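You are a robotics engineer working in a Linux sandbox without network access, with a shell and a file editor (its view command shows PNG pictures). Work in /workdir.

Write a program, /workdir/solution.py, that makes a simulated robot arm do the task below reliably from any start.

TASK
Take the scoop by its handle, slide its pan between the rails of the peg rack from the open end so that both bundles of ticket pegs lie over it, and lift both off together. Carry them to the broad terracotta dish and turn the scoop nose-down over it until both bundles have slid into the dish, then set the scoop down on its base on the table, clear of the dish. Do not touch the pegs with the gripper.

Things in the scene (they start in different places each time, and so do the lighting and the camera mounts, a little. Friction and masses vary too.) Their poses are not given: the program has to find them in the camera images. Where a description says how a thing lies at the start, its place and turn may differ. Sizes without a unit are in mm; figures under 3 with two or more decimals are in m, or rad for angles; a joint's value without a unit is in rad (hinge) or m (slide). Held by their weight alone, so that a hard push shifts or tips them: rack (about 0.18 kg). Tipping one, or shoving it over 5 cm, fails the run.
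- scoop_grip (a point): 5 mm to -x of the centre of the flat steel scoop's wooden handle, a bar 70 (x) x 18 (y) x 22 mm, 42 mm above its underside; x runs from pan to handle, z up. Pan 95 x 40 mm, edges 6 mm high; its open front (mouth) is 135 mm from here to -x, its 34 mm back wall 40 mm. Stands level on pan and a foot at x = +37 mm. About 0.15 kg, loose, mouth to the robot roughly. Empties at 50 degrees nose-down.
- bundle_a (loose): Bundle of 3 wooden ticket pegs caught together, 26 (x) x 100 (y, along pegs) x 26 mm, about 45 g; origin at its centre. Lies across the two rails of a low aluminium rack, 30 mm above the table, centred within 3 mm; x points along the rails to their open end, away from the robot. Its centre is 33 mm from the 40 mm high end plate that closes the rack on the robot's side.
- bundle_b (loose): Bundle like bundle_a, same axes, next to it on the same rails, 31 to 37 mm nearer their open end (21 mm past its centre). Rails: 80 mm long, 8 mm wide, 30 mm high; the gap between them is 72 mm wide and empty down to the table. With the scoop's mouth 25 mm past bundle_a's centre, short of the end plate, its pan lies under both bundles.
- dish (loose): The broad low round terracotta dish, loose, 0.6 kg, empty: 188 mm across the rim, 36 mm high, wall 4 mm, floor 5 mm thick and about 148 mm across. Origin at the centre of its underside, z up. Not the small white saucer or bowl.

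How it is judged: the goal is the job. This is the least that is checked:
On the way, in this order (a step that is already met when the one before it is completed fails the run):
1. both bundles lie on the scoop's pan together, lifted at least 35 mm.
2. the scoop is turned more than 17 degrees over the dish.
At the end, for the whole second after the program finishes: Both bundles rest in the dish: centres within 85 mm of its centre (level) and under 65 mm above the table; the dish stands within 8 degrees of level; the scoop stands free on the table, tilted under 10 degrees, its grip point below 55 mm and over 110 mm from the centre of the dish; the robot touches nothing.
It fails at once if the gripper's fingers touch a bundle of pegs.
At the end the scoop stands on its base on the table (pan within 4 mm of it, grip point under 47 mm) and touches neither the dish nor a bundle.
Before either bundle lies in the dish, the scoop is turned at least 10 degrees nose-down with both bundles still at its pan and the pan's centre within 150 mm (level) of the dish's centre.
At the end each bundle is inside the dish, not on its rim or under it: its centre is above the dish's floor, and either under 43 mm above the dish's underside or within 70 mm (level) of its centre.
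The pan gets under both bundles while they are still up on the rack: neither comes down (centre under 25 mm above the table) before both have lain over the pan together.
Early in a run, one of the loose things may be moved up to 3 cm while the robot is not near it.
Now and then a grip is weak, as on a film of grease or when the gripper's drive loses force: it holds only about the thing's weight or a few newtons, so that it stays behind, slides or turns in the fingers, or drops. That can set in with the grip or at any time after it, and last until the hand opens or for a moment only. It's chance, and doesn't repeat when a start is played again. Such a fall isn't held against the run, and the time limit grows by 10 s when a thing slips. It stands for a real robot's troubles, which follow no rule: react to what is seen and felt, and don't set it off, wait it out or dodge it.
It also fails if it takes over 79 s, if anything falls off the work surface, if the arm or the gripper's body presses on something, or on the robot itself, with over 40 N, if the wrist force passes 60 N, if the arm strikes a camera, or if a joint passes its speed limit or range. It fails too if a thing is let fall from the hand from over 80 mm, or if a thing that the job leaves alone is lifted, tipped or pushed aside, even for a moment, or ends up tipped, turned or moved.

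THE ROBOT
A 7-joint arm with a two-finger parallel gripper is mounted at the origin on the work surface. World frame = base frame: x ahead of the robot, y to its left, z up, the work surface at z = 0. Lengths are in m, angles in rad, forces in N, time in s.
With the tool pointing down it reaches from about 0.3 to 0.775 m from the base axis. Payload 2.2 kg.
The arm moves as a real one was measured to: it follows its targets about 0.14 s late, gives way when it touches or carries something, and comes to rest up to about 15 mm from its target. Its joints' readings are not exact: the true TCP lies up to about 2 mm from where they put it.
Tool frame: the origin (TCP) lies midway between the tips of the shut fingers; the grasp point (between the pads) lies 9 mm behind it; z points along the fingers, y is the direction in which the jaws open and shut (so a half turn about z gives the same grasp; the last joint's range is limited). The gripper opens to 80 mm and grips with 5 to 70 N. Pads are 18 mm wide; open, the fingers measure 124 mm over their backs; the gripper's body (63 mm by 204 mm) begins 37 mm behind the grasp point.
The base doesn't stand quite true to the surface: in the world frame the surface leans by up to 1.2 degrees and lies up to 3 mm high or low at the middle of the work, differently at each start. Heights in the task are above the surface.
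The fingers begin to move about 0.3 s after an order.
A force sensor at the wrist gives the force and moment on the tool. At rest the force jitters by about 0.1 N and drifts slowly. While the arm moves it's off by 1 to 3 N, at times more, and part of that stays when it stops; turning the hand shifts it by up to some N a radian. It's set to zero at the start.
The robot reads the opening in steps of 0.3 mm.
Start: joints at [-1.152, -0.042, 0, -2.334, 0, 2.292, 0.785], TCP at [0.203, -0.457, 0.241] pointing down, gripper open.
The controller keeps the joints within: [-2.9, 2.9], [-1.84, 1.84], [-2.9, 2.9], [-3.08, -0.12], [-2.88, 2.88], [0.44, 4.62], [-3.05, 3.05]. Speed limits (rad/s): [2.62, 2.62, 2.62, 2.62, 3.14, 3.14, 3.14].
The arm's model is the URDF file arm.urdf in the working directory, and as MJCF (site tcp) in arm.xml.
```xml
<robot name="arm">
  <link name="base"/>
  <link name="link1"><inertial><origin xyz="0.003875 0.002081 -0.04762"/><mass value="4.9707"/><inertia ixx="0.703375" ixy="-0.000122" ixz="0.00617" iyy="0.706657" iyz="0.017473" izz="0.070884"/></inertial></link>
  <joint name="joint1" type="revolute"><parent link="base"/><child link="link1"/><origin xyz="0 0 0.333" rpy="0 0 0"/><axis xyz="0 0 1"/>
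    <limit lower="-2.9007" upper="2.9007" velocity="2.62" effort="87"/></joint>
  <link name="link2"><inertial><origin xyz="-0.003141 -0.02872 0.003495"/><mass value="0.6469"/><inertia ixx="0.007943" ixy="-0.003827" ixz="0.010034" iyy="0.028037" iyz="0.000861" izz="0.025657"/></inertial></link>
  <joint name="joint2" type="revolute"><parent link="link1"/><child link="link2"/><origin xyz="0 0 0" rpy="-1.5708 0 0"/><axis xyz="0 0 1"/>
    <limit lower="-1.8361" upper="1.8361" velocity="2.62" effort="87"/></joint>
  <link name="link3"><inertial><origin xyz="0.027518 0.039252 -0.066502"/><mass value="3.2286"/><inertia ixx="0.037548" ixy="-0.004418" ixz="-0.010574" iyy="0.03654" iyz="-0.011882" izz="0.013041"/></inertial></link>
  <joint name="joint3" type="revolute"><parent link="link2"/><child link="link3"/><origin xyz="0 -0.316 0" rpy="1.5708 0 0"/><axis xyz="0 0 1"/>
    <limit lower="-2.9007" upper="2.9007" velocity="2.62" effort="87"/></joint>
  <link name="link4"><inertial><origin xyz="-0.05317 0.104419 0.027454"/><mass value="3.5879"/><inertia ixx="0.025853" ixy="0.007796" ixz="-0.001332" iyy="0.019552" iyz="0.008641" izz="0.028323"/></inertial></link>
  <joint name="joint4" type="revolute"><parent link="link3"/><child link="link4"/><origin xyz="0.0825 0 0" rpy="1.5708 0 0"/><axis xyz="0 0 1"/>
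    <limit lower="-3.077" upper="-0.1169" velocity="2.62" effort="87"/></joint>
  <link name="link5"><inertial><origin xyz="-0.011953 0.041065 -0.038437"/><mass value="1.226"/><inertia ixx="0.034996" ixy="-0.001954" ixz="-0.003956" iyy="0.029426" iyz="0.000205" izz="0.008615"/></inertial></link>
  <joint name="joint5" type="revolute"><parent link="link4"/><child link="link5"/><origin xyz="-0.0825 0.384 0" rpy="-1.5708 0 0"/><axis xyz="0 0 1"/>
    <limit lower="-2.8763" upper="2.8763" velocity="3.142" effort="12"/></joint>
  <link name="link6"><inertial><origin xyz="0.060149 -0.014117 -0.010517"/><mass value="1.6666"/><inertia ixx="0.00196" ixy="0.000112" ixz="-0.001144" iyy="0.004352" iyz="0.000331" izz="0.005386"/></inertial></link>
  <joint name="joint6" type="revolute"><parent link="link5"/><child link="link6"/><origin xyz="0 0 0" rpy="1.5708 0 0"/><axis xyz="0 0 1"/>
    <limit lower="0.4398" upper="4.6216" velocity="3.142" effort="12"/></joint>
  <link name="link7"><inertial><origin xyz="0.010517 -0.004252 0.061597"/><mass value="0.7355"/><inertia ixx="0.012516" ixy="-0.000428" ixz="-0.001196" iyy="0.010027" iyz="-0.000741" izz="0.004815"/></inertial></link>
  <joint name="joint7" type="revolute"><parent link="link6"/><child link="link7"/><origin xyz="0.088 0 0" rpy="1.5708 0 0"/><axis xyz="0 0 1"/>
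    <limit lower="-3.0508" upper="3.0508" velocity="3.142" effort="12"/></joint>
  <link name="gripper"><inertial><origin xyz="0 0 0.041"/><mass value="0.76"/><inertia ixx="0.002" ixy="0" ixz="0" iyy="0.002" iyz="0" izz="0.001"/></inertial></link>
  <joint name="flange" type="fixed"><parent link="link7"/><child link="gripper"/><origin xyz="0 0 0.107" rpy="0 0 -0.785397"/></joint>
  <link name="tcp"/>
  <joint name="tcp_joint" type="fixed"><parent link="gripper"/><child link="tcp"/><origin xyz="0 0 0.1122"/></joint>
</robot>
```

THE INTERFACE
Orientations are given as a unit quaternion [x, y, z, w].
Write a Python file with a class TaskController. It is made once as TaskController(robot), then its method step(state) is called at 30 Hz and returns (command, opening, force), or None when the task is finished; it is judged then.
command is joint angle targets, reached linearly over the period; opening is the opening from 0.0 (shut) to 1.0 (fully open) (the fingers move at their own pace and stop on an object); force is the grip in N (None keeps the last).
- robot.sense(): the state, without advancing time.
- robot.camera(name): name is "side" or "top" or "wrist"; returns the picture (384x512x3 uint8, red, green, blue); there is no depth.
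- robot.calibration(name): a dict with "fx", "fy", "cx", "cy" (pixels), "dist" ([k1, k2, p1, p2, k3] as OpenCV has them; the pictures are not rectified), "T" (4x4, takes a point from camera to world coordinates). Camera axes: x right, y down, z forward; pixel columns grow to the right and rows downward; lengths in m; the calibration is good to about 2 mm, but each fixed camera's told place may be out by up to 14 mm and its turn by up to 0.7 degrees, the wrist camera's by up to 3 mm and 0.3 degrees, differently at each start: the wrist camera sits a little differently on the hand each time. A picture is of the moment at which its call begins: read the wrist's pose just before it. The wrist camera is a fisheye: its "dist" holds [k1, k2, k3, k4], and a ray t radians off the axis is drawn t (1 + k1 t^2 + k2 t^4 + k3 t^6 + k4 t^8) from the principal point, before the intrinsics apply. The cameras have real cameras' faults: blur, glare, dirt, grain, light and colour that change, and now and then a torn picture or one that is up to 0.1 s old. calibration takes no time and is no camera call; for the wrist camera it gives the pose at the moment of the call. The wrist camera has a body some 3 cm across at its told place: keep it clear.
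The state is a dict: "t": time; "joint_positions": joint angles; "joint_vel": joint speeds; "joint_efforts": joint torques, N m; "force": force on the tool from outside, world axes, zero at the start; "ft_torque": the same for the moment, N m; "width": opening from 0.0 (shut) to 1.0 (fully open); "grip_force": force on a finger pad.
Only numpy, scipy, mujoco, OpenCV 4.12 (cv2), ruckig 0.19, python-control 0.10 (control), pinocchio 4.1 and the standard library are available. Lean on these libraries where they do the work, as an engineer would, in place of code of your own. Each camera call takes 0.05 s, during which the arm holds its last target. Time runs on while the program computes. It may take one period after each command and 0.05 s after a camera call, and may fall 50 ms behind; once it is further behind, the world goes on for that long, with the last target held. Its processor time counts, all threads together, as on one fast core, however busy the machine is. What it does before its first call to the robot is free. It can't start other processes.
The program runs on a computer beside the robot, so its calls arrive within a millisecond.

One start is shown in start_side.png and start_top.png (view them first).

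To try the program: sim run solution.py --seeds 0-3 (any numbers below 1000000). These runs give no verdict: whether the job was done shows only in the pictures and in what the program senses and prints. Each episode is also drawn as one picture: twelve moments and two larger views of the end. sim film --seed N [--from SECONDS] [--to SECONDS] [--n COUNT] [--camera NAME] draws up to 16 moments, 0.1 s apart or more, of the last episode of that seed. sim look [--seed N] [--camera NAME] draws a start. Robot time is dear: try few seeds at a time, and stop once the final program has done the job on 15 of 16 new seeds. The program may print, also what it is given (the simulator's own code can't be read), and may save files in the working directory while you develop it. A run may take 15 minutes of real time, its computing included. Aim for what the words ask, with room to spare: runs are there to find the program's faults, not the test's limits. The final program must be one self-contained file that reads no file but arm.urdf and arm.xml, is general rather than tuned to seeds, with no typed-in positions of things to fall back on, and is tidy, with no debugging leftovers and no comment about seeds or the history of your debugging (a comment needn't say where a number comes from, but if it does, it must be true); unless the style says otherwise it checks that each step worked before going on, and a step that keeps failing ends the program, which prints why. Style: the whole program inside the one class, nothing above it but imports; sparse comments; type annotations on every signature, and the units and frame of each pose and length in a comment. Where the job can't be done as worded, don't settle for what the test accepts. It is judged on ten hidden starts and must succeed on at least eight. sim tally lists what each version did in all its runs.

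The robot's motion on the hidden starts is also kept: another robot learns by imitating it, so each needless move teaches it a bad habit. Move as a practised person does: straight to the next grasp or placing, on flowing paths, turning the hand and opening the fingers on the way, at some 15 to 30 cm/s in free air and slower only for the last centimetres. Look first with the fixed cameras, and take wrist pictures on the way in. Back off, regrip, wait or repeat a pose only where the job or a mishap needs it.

View /workdir/start_side.png

View /workdir/start_top.png

```bash
cd /workdir; ls -la; cat arm.xml; sim --help; nproc; python -V
```

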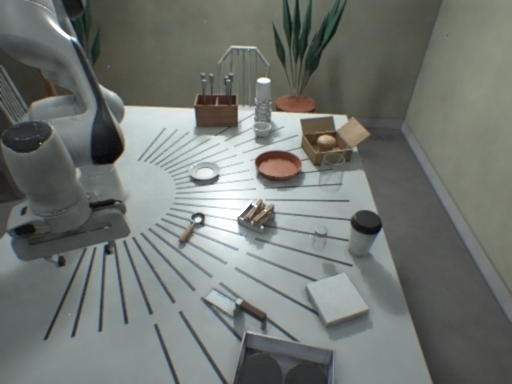

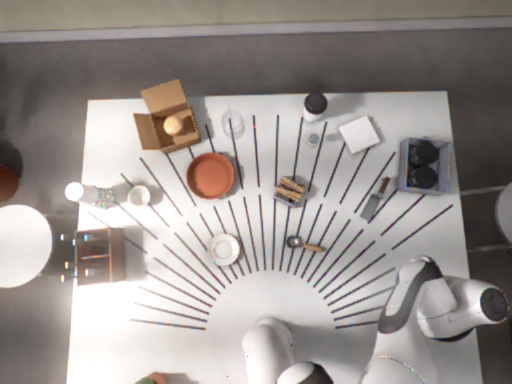

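```text
total 476
drwxr-xr-x  3 agent agent   4096 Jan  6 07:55 .
drwxr-xr-x 23 root  root    4096 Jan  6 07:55 ..
-rw-r--r--  1 agent agent   3568 Jan  1  1970 arm.urdf
-rw-r--r--  1 agent agent   2534 Jan  1  1970 arm.xml
drwxr-xr-x  2 agent agent   4096 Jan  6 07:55 pics
-rw-r--r--  1 agent agent 233048 Jan  1  1970 start_side.png
-rw-r--r--  1 agent agent 232436 Jan  1  1970 start_top.png
<mujoco model="arm">
  <compiler angle="radian" eulerseq="XYZ"/>
  <worldbody>
    <body name="link1" pos="0 0 0.333" euler="0 0 0">
      <joint name="joint1" axis="0 0 1" range="-2.9007 2.9007" armature="0.258"/>
      <inertial pos="0.003875 0.002081 -0.04762" mass="4.9707" fullinertia="0.703375 0.706657 0.070884 -0.000122 0.00617 0.017473"/>
      <body name="link2" pos="0 0 0" euler="-1.5708 0 0">
        <joint name="joint2" axis="0 0 1" range="-1.8361 1.8361" armature="0.307"/>
        <inertial pos="-0.003141 -0.02872 0.003495" mass="0.6469" fullinertia="0.007943 0.028037 0.025657 -0.003827 0.010034 0.000861"/>
        <body name="link3" pos="0 -0.316 0" euler="1.5708 0 0">
          <joint name="joint3" axis="0 0 1" range="-2.9007 2.9007" armature="0.185"/>
          <inertial pos="0.027518 0.039252 -0.066502" mass="3.2286" fullinertia="0.037548 0.03654 0.013041 -0.004418 -0.010574 -0.011882"/>
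          <body name="link4" pos="0.0825 0 0" euler="1.5708 0 0">
            <joint name="joint4" axis="0 0 1" range="-3.077 -0.1169" armature="0.19"/>
            <inertial pos="-0.05317 0.104419 0.027454" mass="3.5879" fullinertia="0.025853 0.019552 0.028323 0.007796 -0.001332 0.008641"/>
            <body name="link5" pos="-0.0825 0.384 0" euler="-1.5708 0 0">
              <joint name="joint5" axis="0 0 1" range="-2.8763 2.8763" armature="0.03"/>
              <inertial pos="-0.011953 0.041065 -0.038437" mass="1.226" fullinertia="0.034996 0.029426 0.008615 -0.001954 -0.003956 0.000205"/>
              <body name="link6" pos="0 0 0" euler="1.5708 0 0">
                <joint name="joint6" axis="0 0 1" range="0.4398 4.6216" armature="0.056"/>
                <inertial pos="0.060149 -0.014117 -0.010517" mass="1.6666" fullinertia="0.00196 0.004352 0.005386 0.000112 -0.001144 0.000331"/>
                <body name="link7" pos="0.088 0 0" euler="1.5708 0 0">
                  <joint name="joint7" axis="0 0 1" range="-3.0508 3.0508" armature="0.037"/>
                  <inertial pos="0.010517 -0.004252 0.061597" mass="0.7355" fullinertia="0.012516 0.010027 0.004815 -0.000428 -0.001196 -0.000741"/>
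                  <body name="gripper" pos="0 0 0.107" euler="0 0 -0.785397">
                    <inertial pos="0 0 0.041" mass="0.76" diaginertia="0.002 0.002 0.001"/>
                    <site name="tcp" pos="0 0 0.1122"/>
                  </body>
                </body>
              </body>
            </body>
          </body>
        </body>
      </body>
    </body>
  </worldbody>
</mujoco>usage: sim [-h] {run,look,film,tally} ...

positional arguments:
  {run,look,film,tally}

options:
  -h, --help            show this help message and exit
4
Python 3.13.15
```

```bash
cd /workdir; for c in run look film tally; do sim $c --help; done; ls pics; python -c "
import cv2
for n in ['side','top']:
    i=cv2.imread(f'start_{n}.png'); cv2.imwrite(f'/tmp/{n}.png',cv2.resize(i,None,fx=3,fy=3,interpolation=cv2.INTER_CUBIC))
"; pip list 2>/dev/null
```

View /tmp/top.png

View /tmp/side.png

```text
usage: sim run [-h] [--seeds SEEDS] [--film] program

positional arguments:
  program

options:
  -h, --help     show this help message and exit
  --seeds SEEDS
  --film
usage: sim look [-h] [--seed SEED] [--camera CAMERA]

options:
  -h, --help       show this help message and exit
  --seed SEED
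  --camera CAMERA
usage: sim film [-h] [--seed SEED] [--from START] [--to STOP] [--n N]
                [--camera CAMERA]

options:
  -h, --help       show this help message and exit
  --seed SEED
  --from START
  --to STOP
  --n N
  --camera CAMERA
usage: sim tally [-h] [program]

positional arguments:
  program

options:
  -h, --help  show this help message and exit
```

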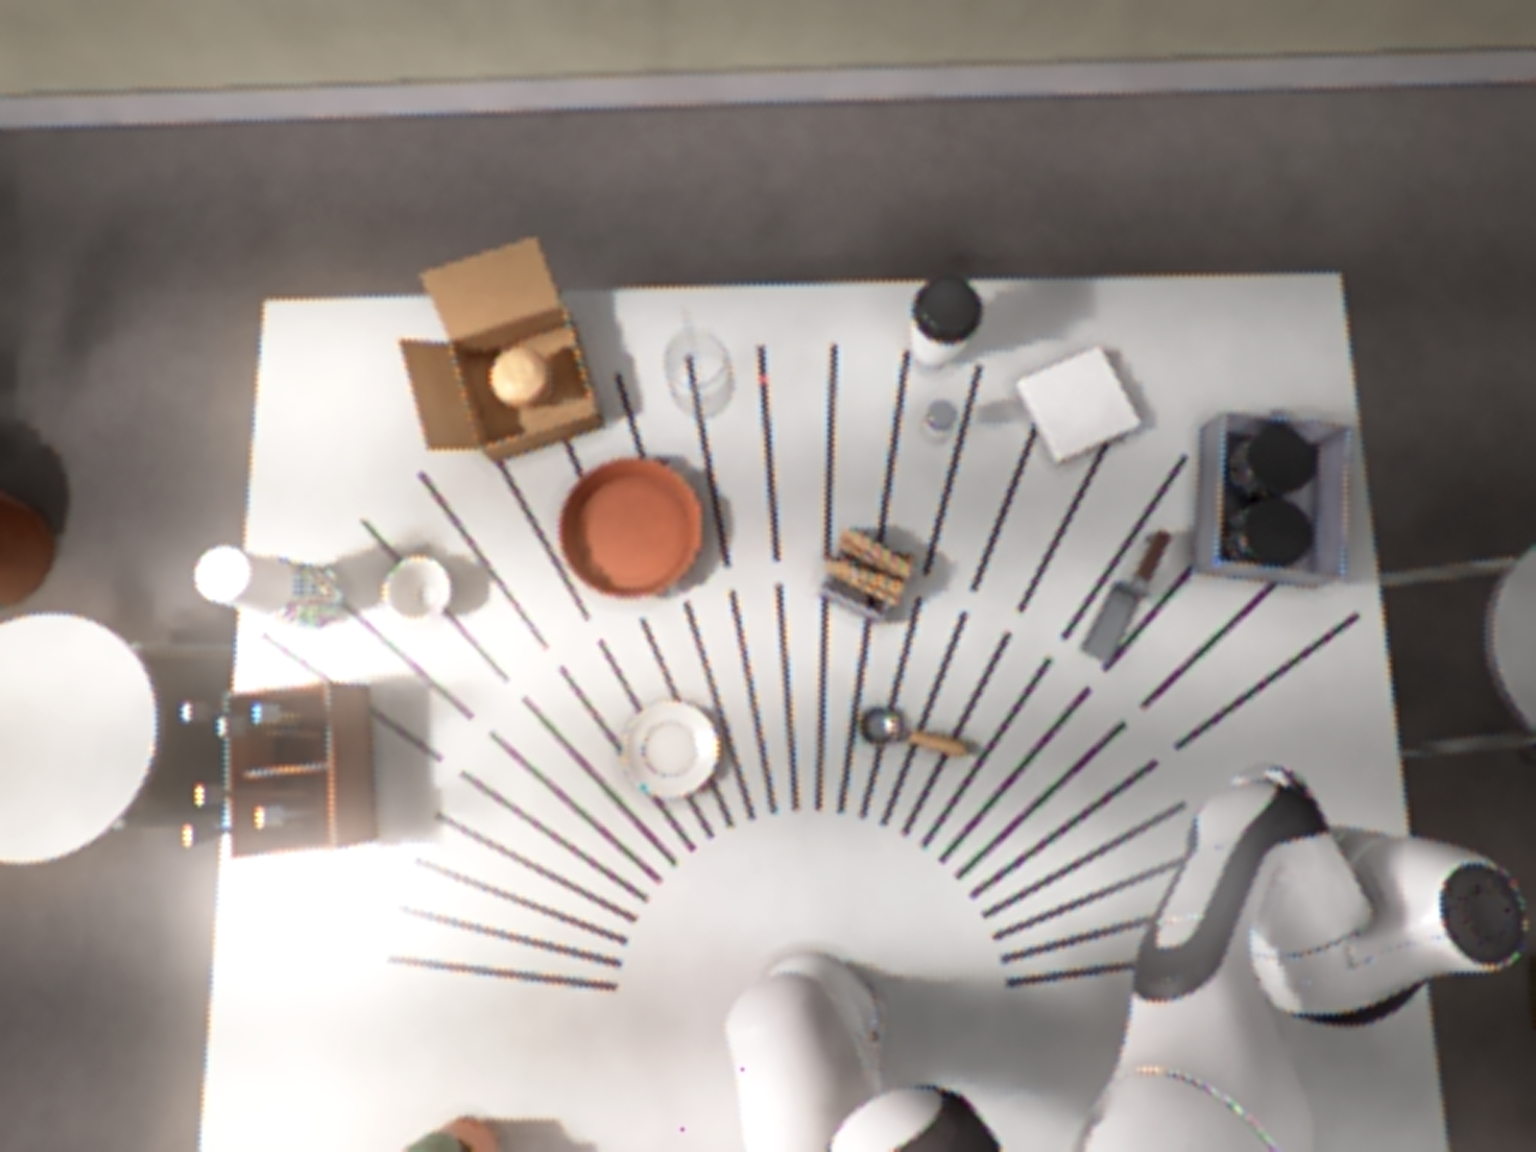

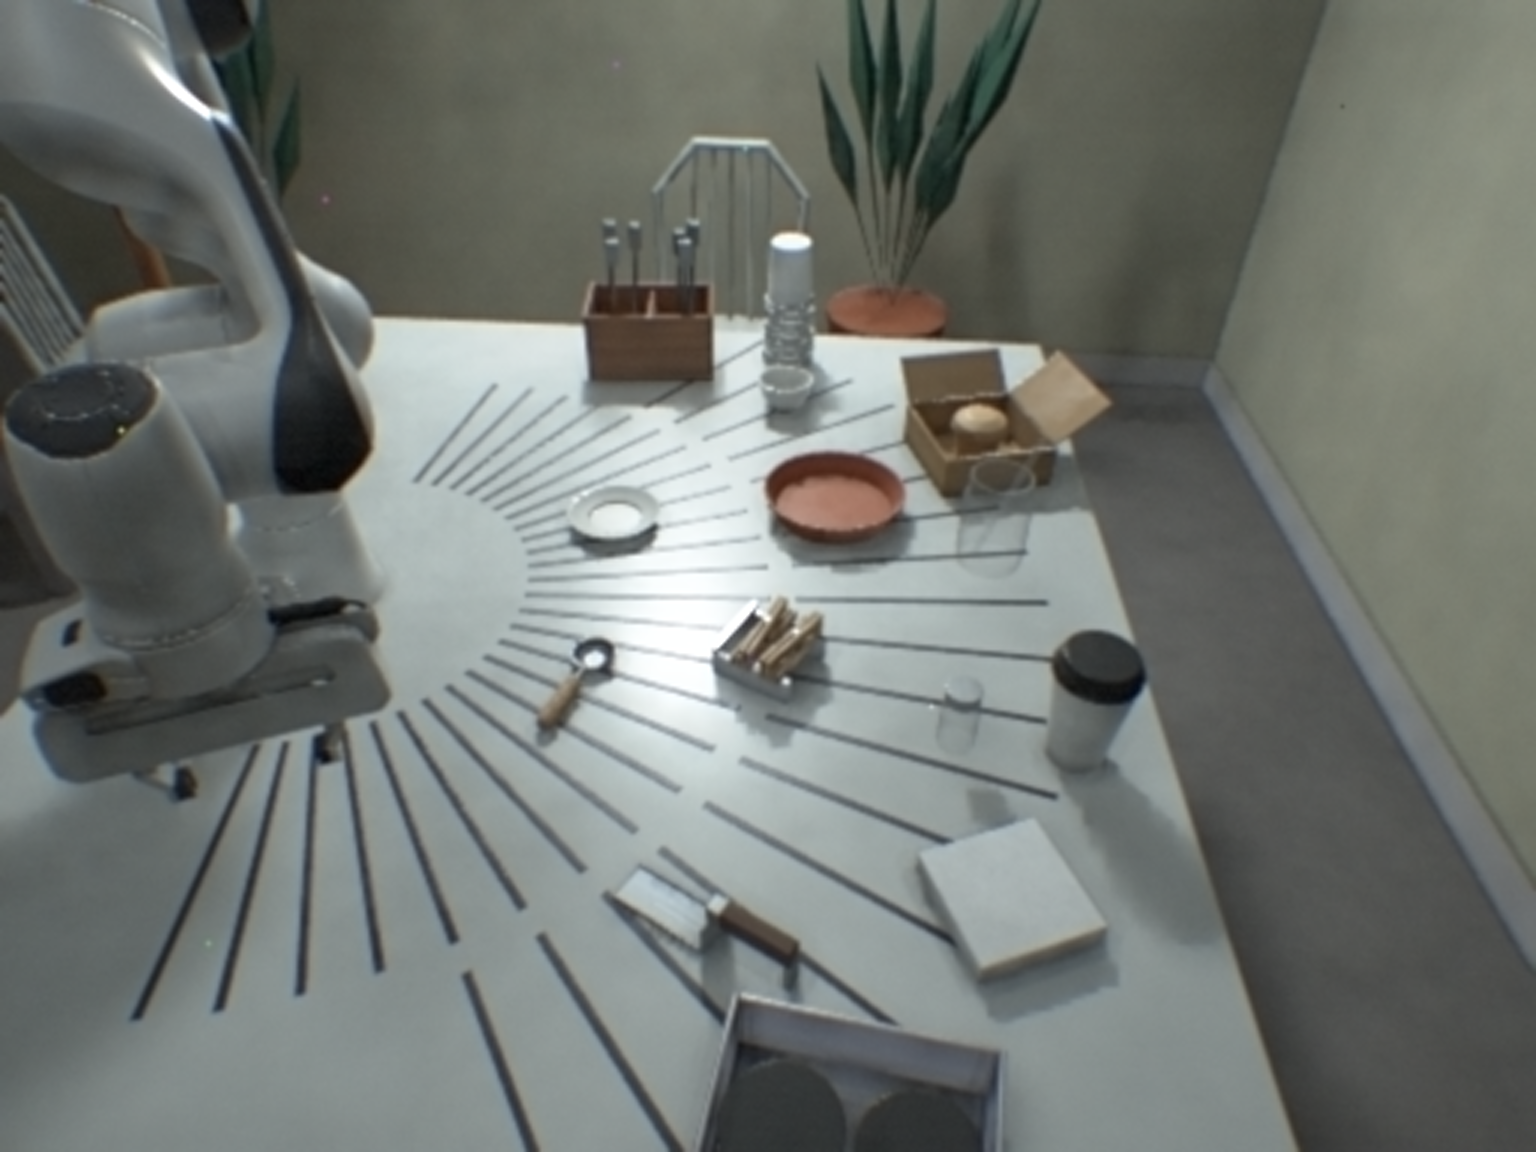

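```bash
cd /workdir; time sim look --seed 1; sim look --seed 1 --camera top;  sim look --seed 1 --camera wrist; ls pics; file pics/*
```

```text
picture: /workdir/pics/look_1.png
picture: /workdir/pics/look_2.png
picture: /workdir/pics/look_3.png
look_1.png
look_2.png
look_3.png

real	0m3.093s
user	0m0.024s
sys	0m0.008s
bash: file: command not found
```

```bash
cd /workdir; for s in 2 3 4 5 6 7 8 9; do sim look --seed $s --camera top; done; python -c "
import cv2,numpy as np
I=[cv2.imread(f'pics/look_{i}.png') for i in range(1,12)]
print([i.shape for i in I])
I.append(I[0]*0)
cv2.imwrite('/tmp/a.png',np.vstack([np.hstack(I[i*3:i*3+3]) for i in range(4)]))
"
```

View /tmp/a.png

```text
picture: /workdir/pics/look_4.png
picture: /workdir/pics/look_5.png
picture: /workdir/pics/look_6.png
picture: /workdir/pics/look_7.png
picture: /workdir/pics/look_8.png
picture: /workdir/pics/look_9.png
picture: /workdir/pics/look_10.png
picture: /workdir/pics/look_11.png
[(384, 512, 3), (384, 512, 3), (384, 512, 3), (384, 512, 3), (384, 512, 3), (384, 512, 3), (384, 512, 3), (384, 512, 3), (384, 512, 3), (384, 512, 3), (384, 512, 3)]
```

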